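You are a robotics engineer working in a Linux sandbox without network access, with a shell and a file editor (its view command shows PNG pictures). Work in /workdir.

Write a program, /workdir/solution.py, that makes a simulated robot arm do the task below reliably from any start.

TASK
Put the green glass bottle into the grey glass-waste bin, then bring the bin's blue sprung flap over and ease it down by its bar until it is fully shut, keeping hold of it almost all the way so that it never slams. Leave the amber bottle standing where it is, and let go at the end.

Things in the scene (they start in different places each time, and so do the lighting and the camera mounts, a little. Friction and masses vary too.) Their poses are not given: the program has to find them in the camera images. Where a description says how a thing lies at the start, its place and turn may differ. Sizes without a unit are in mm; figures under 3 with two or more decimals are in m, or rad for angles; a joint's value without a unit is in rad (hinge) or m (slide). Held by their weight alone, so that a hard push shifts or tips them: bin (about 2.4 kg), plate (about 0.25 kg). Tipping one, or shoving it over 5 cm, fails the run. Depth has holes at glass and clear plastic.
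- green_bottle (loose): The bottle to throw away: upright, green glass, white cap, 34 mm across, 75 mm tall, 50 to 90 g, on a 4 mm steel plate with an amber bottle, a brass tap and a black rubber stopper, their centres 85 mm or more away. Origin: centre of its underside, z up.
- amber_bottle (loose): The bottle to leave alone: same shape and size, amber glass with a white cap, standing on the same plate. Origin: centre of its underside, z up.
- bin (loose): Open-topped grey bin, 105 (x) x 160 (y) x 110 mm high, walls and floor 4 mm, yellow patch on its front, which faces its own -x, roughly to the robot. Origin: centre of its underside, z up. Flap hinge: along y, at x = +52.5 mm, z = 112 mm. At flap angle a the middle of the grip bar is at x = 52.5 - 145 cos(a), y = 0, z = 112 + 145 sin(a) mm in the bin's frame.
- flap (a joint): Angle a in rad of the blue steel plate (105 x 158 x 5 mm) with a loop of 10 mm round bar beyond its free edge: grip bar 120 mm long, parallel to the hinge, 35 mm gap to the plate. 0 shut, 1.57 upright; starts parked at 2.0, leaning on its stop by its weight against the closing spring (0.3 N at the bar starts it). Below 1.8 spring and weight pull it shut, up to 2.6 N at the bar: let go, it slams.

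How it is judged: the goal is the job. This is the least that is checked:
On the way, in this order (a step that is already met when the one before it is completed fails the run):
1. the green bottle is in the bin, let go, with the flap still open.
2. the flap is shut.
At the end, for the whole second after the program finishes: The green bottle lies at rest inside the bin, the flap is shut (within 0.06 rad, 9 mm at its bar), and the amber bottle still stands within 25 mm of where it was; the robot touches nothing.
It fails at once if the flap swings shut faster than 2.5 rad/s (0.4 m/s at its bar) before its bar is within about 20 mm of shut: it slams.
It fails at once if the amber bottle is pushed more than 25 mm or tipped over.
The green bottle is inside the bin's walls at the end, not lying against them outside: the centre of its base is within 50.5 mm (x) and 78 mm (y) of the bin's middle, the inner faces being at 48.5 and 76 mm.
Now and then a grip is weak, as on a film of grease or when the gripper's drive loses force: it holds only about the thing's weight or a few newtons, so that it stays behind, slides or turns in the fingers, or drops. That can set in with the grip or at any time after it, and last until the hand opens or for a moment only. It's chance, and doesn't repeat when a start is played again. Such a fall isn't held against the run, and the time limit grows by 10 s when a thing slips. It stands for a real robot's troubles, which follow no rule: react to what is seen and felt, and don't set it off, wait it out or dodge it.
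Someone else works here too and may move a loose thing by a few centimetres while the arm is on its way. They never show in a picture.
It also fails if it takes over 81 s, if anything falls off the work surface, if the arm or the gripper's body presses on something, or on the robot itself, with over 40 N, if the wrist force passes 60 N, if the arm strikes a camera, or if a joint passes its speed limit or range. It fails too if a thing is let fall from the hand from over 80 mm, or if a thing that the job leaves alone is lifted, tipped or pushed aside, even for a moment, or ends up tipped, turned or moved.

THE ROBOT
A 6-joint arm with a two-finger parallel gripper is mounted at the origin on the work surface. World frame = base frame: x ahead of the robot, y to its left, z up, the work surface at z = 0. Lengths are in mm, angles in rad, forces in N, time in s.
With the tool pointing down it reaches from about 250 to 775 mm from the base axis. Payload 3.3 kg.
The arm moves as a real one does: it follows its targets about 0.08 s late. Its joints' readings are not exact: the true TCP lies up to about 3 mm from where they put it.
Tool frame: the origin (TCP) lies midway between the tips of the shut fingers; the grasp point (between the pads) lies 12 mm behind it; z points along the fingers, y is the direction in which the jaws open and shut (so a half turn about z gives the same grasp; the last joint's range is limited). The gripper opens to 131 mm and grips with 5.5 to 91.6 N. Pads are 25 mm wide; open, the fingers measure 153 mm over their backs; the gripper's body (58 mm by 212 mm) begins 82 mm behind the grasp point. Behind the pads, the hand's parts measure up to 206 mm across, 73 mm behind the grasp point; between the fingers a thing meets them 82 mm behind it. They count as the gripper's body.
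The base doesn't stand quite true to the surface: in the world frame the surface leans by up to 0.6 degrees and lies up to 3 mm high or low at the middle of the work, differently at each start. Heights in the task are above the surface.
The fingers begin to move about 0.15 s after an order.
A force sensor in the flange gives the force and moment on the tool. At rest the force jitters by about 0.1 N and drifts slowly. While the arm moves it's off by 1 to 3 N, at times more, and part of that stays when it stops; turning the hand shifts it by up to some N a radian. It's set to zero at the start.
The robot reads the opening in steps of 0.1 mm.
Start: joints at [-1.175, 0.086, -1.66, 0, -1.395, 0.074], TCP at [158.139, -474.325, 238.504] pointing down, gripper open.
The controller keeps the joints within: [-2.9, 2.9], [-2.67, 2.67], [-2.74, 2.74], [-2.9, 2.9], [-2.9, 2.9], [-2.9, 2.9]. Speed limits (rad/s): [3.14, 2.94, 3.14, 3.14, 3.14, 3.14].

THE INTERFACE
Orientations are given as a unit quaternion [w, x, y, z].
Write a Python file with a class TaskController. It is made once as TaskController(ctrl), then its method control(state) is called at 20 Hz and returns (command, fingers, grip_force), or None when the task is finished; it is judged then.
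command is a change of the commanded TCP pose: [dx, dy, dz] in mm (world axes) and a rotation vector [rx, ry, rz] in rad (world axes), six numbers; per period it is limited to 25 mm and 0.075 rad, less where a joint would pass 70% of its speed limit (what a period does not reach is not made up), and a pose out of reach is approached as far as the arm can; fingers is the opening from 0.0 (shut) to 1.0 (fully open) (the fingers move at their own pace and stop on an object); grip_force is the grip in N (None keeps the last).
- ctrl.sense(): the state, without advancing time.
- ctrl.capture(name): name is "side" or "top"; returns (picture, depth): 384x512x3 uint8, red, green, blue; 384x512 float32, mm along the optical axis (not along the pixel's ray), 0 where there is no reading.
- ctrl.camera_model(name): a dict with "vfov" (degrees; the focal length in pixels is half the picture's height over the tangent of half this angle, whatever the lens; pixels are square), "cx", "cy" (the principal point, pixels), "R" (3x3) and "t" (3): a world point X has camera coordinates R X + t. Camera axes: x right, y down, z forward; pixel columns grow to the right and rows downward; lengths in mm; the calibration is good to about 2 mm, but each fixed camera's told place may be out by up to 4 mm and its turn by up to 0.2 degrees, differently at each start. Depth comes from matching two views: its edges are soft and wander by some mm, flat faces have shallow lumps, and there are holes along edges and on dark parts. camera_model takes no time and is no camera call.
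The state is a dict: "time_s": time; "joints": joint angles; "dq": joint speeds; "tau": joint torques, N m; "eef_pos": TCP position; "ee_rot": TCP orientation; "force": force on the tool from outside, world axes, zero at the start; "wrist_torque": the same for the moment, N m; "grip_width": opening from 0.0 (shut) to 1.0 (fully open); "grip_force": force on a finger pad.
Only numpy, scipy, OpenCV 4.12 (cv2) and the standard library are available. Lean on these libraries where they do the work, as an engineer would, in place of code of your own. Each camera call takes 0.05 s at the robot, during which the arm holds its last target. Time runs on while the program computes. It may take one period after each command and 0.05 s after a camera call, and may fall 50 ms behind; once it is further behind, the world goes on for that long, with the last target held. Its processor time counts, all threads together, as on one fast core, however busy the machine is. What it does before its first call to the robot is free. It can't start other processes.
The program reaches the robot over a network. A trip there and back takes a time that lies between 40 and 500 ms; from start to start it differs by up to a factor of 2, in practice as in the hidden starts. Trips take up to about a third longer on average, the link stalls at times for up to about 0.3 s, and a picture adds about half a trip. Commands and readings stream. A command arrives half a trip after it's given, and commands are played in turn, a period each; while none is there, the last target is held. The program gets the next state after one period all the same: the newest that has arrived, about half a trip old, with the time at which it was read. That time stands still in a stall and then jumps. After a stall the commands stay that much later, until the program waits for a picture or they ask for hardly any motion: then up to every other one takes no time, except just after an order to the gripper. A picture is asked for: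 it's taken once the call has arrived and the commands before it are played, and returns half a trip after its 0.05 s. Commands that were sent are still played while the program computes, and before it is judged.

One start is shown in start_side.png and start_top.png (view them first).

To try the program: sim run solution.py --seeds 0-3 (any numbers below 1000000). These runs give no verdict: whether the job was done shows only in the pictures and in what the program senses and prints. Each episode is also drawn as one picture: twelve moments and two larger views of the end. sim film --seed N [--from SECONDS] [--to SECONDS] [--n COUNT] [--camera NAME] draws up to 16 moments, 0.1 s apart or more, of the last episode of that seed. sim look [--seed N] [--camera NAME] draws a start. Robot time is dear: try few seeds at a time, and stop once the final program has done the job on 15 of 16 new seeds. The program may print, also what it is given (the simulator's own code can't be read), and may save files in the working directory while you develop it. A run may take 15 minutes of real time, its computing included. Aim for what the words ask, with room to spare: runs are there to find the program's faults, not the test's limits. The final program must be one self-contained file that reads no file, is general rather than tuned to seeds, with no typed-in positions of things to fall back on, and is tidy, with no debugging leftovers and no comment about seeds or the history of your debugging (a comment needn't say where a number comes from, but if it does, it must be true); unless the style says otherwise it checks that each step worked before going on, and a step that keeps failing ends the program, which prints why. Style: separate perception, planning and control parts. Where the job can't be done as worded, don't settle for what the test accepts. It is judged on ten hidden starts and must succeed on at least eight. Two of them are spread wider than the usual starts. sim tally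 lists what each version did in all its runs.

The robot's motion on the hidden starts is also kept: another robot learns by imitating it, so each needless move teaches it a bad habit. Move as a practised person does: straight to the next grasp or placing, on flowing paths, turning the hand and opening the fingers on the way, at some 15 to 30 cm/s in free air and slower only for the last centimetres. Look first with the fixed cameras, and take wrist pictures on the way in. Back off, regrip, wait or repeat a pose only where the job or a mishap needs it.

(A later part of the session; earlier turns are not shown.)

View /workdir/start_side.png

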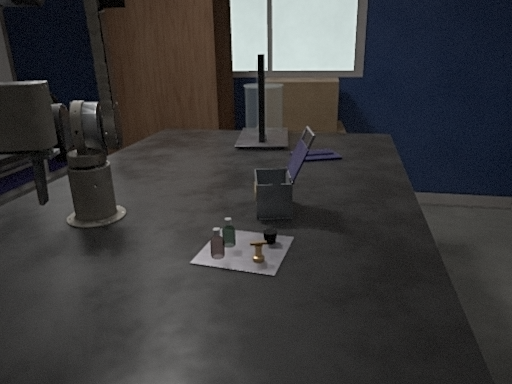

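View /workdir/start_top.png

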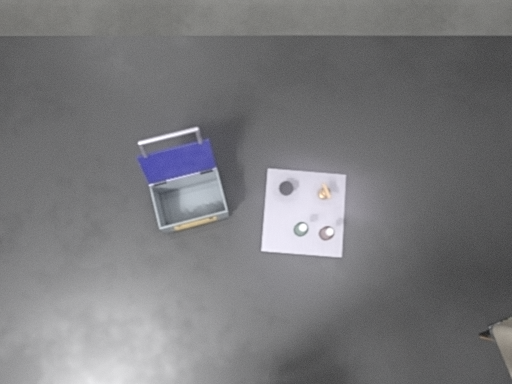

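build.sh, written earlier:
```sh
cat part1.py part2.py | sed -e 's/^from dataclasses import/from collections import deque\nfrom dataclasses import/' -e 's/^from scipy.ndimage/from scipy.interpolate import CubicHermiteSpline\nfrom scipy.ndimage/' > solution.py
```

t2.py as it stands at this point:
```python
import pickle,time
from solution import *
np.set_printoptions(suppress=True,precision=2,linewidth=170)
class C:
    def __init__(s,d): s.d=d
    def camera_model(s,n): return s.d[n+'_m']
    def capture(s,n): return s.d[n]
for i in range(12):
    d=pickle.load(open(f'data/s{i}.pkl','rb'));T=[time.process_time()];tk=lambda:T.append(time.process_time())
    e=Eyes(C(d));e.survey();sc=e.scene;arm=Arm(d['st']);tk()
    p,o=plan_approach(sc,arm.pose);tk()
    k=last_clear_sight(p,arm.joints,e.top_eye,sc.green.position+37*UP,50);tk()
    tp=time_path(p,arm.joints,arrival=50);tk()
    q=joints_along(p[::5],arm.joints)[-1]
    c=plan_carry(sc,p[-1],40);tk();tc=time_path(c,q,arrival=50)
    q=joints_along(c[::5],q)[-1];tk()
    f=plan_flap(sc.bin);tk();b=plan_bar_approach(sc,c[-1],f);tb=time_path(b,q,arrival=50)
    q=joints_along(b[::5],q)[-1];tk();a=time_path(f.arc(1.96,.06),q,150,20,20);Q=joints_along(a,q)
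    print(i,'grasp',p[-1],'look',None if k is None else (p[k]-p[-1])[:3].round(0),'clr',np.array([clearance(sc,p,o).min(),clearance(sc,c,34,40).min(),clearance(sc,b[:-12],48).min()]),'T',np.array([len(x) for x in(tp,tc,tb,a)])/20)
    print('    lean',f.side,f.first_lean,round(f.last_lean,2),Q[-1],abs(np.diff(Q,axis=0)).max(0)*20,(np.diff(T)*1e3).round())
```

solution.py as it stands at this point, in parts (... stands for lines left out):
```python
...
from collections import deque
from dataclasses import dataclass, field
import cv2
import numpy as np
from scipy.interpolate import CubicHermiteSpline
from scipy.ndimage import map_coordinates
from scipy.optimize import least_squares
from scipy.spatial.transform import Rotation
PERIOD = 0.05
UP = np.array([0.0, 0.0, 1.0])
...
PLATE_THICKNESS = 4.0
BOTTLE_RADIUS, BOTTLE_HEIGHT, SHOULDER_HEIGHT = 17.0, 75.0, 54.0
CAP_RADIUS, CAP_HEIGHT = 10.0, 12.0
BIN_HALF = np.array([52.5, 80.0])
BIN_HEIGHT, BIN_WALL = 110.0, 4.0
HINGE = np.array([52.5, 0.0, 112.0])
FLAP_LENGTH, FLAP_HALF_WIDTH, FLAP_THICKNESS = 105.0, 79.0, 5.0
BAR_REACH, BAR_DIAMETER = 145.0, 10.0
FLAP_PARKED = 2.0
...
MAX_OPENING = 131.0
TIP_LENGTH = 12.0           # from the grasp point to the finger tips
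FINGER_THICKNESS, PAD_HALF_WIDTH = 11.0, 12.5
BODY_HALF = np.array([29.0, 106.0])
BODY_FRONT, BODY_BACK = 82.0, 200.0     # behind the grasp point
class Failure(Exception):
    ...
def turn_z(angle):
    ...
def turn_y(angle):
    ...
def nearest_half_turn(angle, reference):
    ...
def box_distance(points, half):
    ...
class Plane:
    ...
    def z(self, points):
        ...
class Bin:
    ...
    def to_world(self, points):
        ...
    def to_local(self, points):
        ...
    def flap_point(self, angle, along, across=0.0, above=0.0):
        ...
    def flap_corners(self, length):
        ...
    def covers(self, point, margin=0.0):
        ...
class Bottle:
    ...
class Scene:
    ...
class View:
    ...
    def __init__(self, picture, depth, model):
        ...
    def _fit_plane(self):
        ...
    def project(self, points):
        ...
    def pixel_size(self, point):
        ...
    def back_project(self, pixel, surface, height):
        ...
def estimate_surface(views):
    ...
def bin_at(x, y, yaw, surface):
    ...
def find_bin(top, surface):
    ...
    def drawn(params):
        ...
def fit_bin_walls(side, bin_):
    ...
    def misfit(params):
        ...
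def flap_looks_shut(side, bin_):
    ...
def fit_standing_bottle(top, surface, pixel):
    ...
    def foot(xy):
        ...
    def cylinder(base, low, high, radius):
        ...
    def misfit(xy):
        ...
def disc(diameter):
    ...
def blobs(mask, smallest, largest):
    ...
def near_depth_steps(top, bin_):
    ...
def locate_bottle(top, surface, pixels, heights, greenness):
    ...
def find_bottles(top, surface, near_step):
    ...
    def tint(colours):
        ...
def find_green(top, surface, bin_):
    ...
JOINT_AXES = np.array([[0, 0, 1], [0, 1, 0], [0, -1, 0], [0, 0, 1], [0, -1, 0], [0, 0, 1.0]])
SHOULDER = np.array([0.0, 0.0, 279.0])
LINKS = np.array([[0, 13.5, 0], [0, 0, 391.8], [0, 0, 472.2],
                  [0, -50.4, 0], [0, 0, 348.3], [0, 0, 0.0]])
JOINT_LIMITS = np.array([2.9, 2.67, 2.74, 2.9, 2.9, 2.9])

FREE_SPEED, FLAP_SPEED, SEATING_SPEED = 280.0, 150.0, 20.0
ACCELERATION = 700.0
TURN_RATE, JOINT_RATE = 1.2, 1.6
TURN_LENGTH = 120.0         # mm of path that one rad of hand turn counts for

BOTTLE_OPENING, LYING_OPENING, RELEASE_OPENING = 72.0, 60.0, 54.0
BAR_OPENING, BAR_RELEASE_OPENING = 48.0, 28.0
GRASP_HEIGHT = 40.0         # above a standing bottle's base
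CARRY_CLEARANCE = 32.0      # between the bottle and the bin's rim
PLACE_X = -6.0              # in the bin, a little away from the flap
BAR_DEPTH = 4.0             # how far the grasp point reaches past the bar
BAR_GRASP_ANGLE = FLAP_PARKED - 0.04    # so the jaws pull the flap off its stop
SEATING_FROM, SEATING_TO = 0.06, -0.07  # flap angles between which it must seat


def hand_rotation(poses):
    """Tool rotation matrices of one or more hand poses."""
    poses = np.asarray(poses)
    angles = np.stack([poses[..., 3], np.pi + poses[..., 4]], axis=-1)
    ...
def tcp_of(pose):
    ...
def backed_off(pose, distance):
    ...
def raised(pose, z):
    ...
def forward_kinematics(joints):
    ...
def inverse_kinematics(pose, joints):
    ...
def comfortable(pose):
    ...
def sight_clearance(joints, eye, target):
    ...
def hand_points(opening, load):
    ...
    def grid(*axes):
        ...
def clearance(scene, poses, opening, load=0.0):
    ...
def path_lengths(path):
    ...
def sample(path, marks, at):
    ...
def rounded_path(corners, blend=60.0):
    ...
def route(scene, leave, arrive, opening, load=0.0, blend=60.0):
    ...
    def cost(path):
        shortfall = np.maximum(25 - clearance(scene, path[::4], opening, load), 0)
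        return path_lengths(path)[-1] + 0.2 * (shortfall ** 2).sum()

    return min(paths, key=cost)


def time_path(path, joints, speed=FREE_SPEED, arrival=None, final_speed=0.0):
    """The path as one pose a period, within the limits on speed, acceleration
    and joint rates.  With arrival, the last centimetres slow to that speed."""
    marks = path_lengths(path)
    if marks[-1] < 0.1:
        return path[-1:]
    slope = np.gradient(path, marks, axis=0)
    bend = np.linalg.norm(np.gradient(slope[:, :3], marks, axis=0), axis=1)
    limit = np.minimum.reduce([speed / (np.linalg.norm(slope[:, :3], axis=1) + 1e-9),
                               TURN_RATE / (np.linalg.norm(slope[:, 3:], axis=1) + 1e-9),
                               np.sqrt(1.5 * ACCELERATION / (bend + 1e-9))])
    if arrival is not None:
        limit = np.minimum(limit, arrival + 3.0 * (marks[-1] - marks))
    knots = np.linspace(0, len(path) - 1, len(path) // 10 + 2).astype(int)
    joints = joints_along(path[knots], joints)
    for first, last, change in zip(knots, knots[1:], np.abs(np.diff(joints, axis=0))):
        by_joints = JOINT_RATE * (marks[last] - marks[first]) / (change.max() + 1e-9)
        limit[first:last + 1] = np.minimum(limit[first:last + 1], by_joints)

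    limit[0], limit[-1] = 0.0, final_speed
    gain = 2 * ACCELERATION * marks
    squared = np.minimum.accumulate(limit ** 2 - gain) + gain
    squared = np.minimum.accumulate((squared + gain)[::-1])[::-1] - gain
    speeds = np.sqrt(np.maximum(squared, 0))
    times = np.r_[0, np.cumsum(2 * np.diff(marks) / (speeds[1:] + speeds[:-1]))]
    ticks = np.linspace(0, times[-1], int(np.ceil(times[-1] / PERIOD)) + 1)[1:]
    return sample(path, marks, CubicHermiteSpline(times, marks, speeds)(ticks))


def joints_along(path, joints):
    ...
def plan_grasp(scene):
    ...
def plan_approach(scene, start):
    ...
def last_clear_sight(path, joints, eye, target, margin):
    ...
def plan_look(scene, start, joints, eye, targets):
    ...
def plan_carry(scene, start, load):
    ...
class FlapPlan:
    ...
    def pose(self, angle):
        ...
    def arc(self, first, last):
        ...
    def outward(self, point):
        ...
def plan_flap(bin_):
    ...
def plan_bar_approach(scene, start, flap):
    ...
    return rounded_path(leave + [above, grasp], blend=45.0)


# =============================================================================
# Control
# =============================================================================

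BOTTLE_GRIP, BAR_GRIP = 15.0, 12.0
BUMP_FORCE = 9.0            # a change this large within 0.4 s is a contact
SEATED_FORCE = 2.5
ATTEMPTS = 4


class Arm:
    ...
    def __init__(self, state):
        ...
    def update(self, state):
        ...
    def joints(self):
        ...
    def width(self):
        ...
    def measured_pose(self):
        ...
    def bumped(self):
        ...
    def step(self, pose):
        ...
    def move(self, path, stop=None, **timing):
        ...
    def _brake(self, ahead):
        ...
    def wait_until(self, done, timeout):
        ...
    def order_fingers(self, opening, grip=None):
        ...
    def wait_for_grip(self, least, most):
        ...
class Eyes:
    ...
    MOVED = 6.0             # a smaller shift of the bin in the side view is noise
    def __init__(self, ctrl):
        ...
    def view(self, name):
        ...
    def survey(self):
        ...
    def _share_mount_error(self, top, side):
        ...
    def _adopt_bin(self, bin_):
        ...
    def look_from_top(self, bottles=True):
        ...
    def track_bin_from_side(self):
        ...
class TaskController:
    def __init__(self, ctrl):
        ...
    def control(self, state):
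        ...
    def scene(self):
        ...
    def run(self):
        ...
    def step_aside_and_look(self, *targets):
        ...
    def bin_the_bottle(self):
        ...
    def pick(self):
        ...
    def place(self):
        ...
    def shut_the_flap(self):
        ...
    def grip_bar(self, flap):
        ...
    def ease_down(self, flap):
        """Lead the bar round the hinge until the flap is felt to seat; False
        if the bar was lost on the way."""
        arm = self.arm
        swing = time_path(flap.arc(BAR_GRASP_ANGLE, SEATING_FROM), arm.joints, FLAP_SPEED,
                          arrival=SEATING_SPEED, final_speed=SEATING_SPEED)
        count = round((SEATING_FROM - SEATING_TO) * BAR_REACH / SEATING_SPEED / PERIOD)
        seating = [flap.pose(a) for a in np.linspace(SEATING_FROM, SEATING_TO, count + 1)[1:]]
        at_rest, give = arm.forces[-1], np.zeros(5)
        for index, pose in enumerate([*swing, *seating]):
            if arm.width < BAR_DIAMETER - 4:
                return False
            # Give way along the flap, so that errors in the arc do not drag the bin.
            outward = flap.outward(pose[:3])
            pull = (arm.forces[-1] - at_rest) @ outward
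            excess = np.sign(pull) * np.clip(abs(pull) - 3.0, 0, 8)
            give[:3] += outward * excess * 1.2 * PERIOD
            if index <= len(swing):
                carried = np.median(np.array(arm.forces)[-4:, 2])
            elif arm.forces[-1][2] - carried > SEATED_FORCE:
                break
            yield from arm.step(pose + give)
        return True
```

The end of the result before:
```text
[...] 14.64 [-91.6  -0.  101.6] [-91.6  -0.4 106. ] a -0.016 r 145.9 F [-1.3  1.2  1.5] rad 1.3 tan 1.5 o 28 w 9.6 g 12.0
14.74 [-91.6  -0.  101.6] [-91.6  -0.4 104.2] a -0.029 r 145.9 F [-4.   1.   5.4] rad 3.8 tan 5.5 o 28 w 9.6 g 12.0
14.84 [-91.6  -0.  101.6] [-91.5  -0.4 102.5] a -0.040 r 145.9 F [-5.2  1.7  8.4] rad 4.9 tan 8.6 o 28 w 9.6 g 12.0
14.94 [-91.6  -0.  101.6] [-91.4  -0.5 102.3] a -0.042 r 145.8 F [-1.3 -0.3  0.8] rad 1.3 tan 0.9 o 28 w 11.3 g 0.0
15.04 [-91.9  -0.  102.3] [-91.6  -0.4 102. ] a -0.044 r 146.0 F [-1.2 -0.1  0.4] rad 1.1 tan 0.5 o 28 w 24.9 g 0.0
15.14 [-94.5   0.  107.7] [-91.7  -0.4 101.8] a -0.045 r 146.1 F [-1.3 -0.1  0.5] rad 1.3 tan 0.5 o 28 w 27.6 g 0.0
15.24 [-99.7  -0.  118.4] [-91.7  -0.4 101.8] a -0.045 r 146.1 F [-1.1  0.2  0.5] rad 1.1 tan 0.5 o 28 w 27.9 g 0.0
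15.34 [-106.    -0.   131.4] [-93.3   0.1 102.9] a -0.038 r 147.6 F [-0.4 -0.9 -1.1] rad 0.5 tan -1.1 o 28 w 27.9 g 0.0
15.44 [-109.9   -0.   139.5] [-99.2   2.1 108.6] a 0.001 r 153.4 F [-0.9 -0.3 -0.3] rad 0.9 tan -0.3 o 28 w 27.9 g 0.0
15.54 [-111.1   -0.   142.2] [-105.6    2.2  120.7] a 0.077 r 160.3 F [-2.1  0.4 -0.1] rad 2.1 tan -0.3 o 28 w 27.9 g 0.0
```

```bash
cd /workdir; python3 - <<'E'
s=open('part2.py').read()
s=s.replace("def time_path(path, joints, speed=FREE_SPEED, arrival=None, final_speed=0.0):","def time_path(path, joints, speed=FREE_SPEED, acceleration=FREE_ACCELERATION,\n              arrival=None, final_speed=0.0):")
s=s.replace("ACCELERATION = 700.0","FREE_ACCELERATION, FLAP_ACCELERATION = 700.0, 220.0").replace("1.5 * ACCELERATION","1.5 * acceleration").replace("2 * ACCELERATION","2 * acceleration")
s=s.replace("arm.joints, FLAP_SPEED,\n                          arrival","arm.joints,\n                          FLAP_SPEED, FLAP_ACCELERATION,\n                          arrival")
s=s.replace("SEATING_FROM, SEATING_TO = 0.06, -0.07","SEATING_FROM, SEATING_TO = 0.06, -0.09").replace("BAR_GRIP = 15.0, 12.0","BAR_GRIP = 15.0, 10.0")
open('part2.py','w').write(s)
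E
sh build.sh; sim run dev.py --seeds 2-9 | sed 's/array//g'
```

```text
seed 2: ran (16.19 s)
  peaks (forces smoothed over 0.04 s; joint_speed as a share of its limit): {'wrist_N': 7.75, 'joint_speed': 0.42}; upsets: ['bin was moved 19 mm at 5.6 s']
  printed:
    t=0.00 ['top', 'side'] hand [ 158.1 -474.1  250.1] bin [423.6  46.1   0.7] -0.212 green (([ 466.8, -296.7,    2.4]), None) w 131.0
    t=1.67 ['top'] hand [ 350.7 -363.4  186. ] bin [423.8  46.3   0.7] -0.213 green (([ 466.7, -296.8,    2.4]), None) w 72.0
    t=3.37 ['top'] hand [ 466.7 -296.8   42.4] bin [423.9  46.3   0.7] -0.211 green (([ 466.7, -296.8,    2.4]), None) w 72.0
    t=6.61 ['side'] hand [418.   47.5  46.7] bin [441.4  37.3   0.6] -0.197 green (([ 466.7, -296.8,    2.4]), None) w 33.2
    t=9.50 ['side'] hand [546.8  16.2 242.8] bin [441.4  37.3   0.6] -0.197 green (([ 466.7, -296.8,    2.4]), None) w 47.9
    Done: the green bottle is in the bin and the flap is shut.
    t=14.58 ['side'] hand [333.7  58.7 144.6] bin [441.4  37.3   0.6] -0.197 green (([ 466.7, -296.8,    2.4]), None) w 28.1
seed 3: ran (16.9 s)
  peaks (forces smoothed over 0.04 s; joint_speed as a share of its limit): {'wrist_N': 11.01, 'joint_speed': 0.39}; upsets: ['bin was moved 25 mm at 2.1 s']
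  printed:
    t=0.00 ['top', 'side'] hand [ 158.1 -474.1  250.1] bin [ 568.1 -109.8   -1.5] 0.053 green (([494.8, 156. ,   1.7]), None) w 131.0
    t=2.35 ['top'] hand [361.3 -93.8 187.7] bin [555.6 -87.   -1.6] 0.040 green (([494.8, 156. ,   1.7]), None) w 72.0
    t=4.55 ['top'] hand [494.8 156.   41.7] bin [555.7 -87.4  -1.6] 0.042 green (([494.8, 156. ,   1.7]), None) w 72.0
    t=7.45 ['side'] hand [549.7 -87.6  44.4] bin [555.7 -87.4  -1.6] 0.042 green (([494.8, 156. ,   1.7]), None) w 33.2
    t=10.30 ['side'] hand [663.1 -82.8 240.5] bin [555.7 -87.4  -1.6] 0.042 green (([494.8, 156. ,   1.7]), None) w 47.9
    Done: the green bottle is in the bin and the flap is shut.
    t=15.35 ['side'] hand [441.8 -92.2 137.5] bin [555.7 -87.4  -1.6] 0.042 green (([494.8, 156. ,   1.7]), None) w 27.9
seed 4: ran (16.06 s)
  peaks (forces smoothed over 0.04 s; joint_speed as a share of its limit): {'wrist_N': 11.93, 'joint_speed': 0.42}
  printed:
    t=0.00 ['top', 'side'] hand [ 158.1 -474.1  250.1] bin [501.4  89.6   1.6] -0.212 green (([ 543.2, -228.1,    5.8]), None) w 131.0
    t=1.84 ['top'] hand [ 394.9 -322.9  189. ] bin [501.2  88.6   1.6] -0.210 green (([ 543. , -228. ,    5.8]), None) w 72.0
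    t=3.67 ['top'] hand [ 543.  -228.    45.8] bin [500.4  87.8   1.6] -0.200 green (([ 543. , -228. ,    5.8]), None) w 72.0
    t=6.88 ['side'] hand [494.5  89.   47.6] bin [500.4  87.8   1.6] -0.200 green (([ 543. , -228. ,    5.8]), None) w 33.3
    t=9.76 ['side'] hand [605.7  66.4 243.8] bin [500.4  87.8   1.6] -0.200 green (([ 543. , -228. ,    5.8]), None) w 47.9
    Done: the green bottle is in the bin and the flap is shut.
    t=14.48 ['side'] hand [389.7 110.2 142. ] bin [500.4  87.8   1.6] -0.200 green (([ 543. , -228. ,    5.8]), None) w 28.1
seed 5: ran (16.9 s)
  peaks (forces smoothed over 0.04 s; joint_speed as a share of its limit): {'wrist_N': 13.59, 'joint_speed': 0.41}
  printed:
    t=0.00 ['top', 'side'] hand [ 158.1 -474.1  250.1] bin [ 594.6 -279.2   -2.4] -0.102 green (([619.5,  50.6,   4.6]), None) w 131.0
    t=2.23 ['top'] hand [ 428.5 -166.6  232.6] bin [ 594.5 -279.2   -2.4] -0.101 green (([619.5,  50.7,   4.6]), None) w 72.0
    t=4.47 ['top'] hand [619.5  50.7  44.6] bin [ 594.8 -279.5   -2.4] -0.101 green (([619.5,  50.7,   4.6]), None) w 72.0
    t=7.63 ['side'] hand [ 588.8 -278.9   43.6] bin [ 594.8 -279.5   -2.4] -0.101 green (([619.5,  50.7,   4.6]), None) w 33.3
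    t=10.47 ['side'] hand [ 702.2 -290.4  239.7] bin [ 594.8 -279.5   -2.4] -0.101 green (([619.5,  50.7,   4.6]), None) w 47.9
    Done: the green bottle is in the bin and the flap is shut.
    t=15.37 ['side'] hand [ 480.1 -267.8  135.6] bin [ 594.8 -279.5   -2.4] -0.101 green (([619.5,  50.7,   4.6]), None) w 27.9
seed 6: ran (15.76 s)
  peaks (forces smoothed over 0.04 s; joint_speed as a share of its limit): {'wrist_N': 10.8, 'joint_speed': 0.42}
  printed:
    t=0.00 ['top', 'side'] hand [ 158.1 -474.1  250.1] bin [438.6 129.5   1. ] -0.065 green (([ 381. , -193.7,    5.5]), None) w 131.0
    t=1.68 ['top'] hand [ 298.8 -297.2  187.2] bin [439.  129.9   0.9] -0.065 green (([ 381. , -193.7,    5.5]), None) w 72.0
    t=3.34 ['top'] hand [ 381.  -193.7   45.5] bin [438.7 129.8   0.9] -0.065 green (([ 381. , -193.7,    5.5]), None) w 72.0
    t=6.46 ['side'] hand [432.7 130.2  46.9] bin [438.7 129.8   0.9] -0.065 green (([ 381. , -193.7,    5.5]), None) w 33.3
    t=9.32 ['side'] hand [546.  122.9 243.1] bin [438.7 129.8   0.9] -0.065 green (([ 381. , -193.7,    5.5]), None) w 47.9
    Done: the green bottle is in the bin and the flap is shut.
    t=14.19 ['side'] hand [331.1 136.8 142. ] bin [438.7 129.8   0.9] -0.065 green (([ 381. , -193.7,    5.5]), None) w 28.1
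seed 7: ran (17.84 s)
  peaks (forces smoothed over 0.04 s; joint_speed as a share of its limit): {'wrist_N': 13.67, 'joint_speed': 0.38}
  printed:
    t=0.00 ['top', 'side'] hand [ 158.1 -474.1  250.1] bin [ 545.7 -129.1   -1.2] -0.135 green (([536.6, 183.3,   5.1]), None) w 131.0
    t=2.42 ['top'] hand [380.2 -88.3 191.4] bin [ 545.8 -128.7   -1.2] -0.139 green (([536.5, 183.2,   5.1]), None) w 72.0
    t=4.73 ['top'] hand [536.5 183.2  45.1] bin [ 545.8 -129.2   -1.2] -0.135 green (([536.5, 183.2,   5.1]), None) w 72.0
    t=7.85 ['side'] hand [ 539.9 -128.4   44.8] bin [ 545.8 -129.2   -1.2] -0.135 green (([536.5, 183.2,   5.1]), None) w 33.3
    t=10.72 ['side'] hand [ 652.3 -143.6  241. ] bin [ 545.8 -129.2   -1.2] -0.135 green (([536.5, 183.2,   5.1]), None) w 47.9
    Done: the green bottle is in the bin and the flap is shut.
    t=16.02 ['side'] hand [ 435.2 -114.2  138.4] bin [ 545.8 -129.2   -1.2] -0.135 green (([536.5, 183.2,   5.1]), None) w 27.9
seed 8: ran (16.49 s)
  peaks (forces smoothed over 0.04 s; joint_speed as a share of its limit): {'wrist_N': 12.92, 'joint_speed': 0.4}; upsets: ['bin was moved 16 mm at 6.2 s']
  printed:
    t=0.00 ['top', 'side'] hand [ 158.1 -474.1  250.1] bin [545.3 176.1   0.4] 0.139 green (([ 528. , -186.9,    5.3]), None) w 131.0
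    t=1.97 ['top'] hand [ 390.2 -293.9  187.5] bin [545.6 176.9   0.4] 0.134 green (([ 528. , -186.5,    5.3]), None) w 72.0
    t=3.83 ['top'] hand [ 528.  -186.5   45.3] bin [545.7 176.    0.4] 0.138 green (([ 528. , -186.5,    5.3]), None) w 72.0
    t=7.16 ['side'] hand [539.8 175.2  46.4] bin [549.6 187.9   0.4] 0.136 green (([ 528. , -186.5,    5.3]), None) w 33.2
    t=10.07 ['side'] hand [656.1 202.5 242.5] bin [549.6 187.9   0.4] 0.136 green (([ 528. , -186.5,    5.3]), None) w 47.9
    Done: the green bottle is in the bin and the flap is shut.
    t=14.85 ['side'] hand [439.1 172.8 144.5] bin [549.6 187.9   0.4] 0.136 green (([ 528. , -186.5,    5.3]), None) w 28.1
seed 9: ran (16.32 s)
  peaks (forces smoothed over 0.04 s; joint_speed as a share of its limit): {'wrist_N': 12.28, 'joint_speed': 0.42}; upsets: ['bin was moved 22 mm at 4.2 s']
  printed:
    t=0.00 ['top', 'side'] hand [ 158.1 -474.1  250.1] bin [ 633.2 -224.    -0.4] 0.150 green (([622.8, -27.1,   3.1]), None) w 131.0
    t=2.17 ['top'] hand [ 441. -202.  188.] bin [ 633.1 -223.7   -0.3] 0.147 green (([622.4, -27.2,   3.1]), None) w 72.0
    t=4.27 ['top'] hand [622.4 -27.2  43.1] bin [ 615.4 -236.6   -0.2] 0.152 green (([622.4, -27.2,   3.1]), None) w 72.0
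    t=7.01 ['side'] hand [ 609.5 -237.5   45.8] bin [ 615.4 -236.6   -0.2] 0.152 green (([622.4, -27.2,   3.1]), None) w 33.2
    t=9.85 ['side'] hand [ 722.1 -220.3  242. ] bin [ 615.4 -236.6   -0.2] 0.152 green (([622.4, -27.2,   3.1]), None) w 47.9
    Done: the green bottle is in the bin and the flap is shut.
    t=14.79 ['side'] hand [ 492.8 -255.4  135.4] bin [ 615.4 -236.6   -0.2] 0.152 green (([622.4, -27.2,   3.1]), None) w 27.9
seed 2 drawn, picture: /workdir/pics/film_23_2.png
seed 3 drawn, picture: /workdir/pics/film_23_3.png
seed 4 drawn, picture: /workdir/pics/film_23_4.png
seed 5 drawn, picture: /workdir/pics/film_23_5.png
seed 6 drawn, picture: /workdir/pics/film_23_6.png
seed 7 drawn, picture: /workdir/pics/film_23_7.png
seed 8 drawn, picture: /workdir/pics/film_23_8.png
seed 9 drawn, picture: /workdir/pics/film_23_9.png
8 run
```

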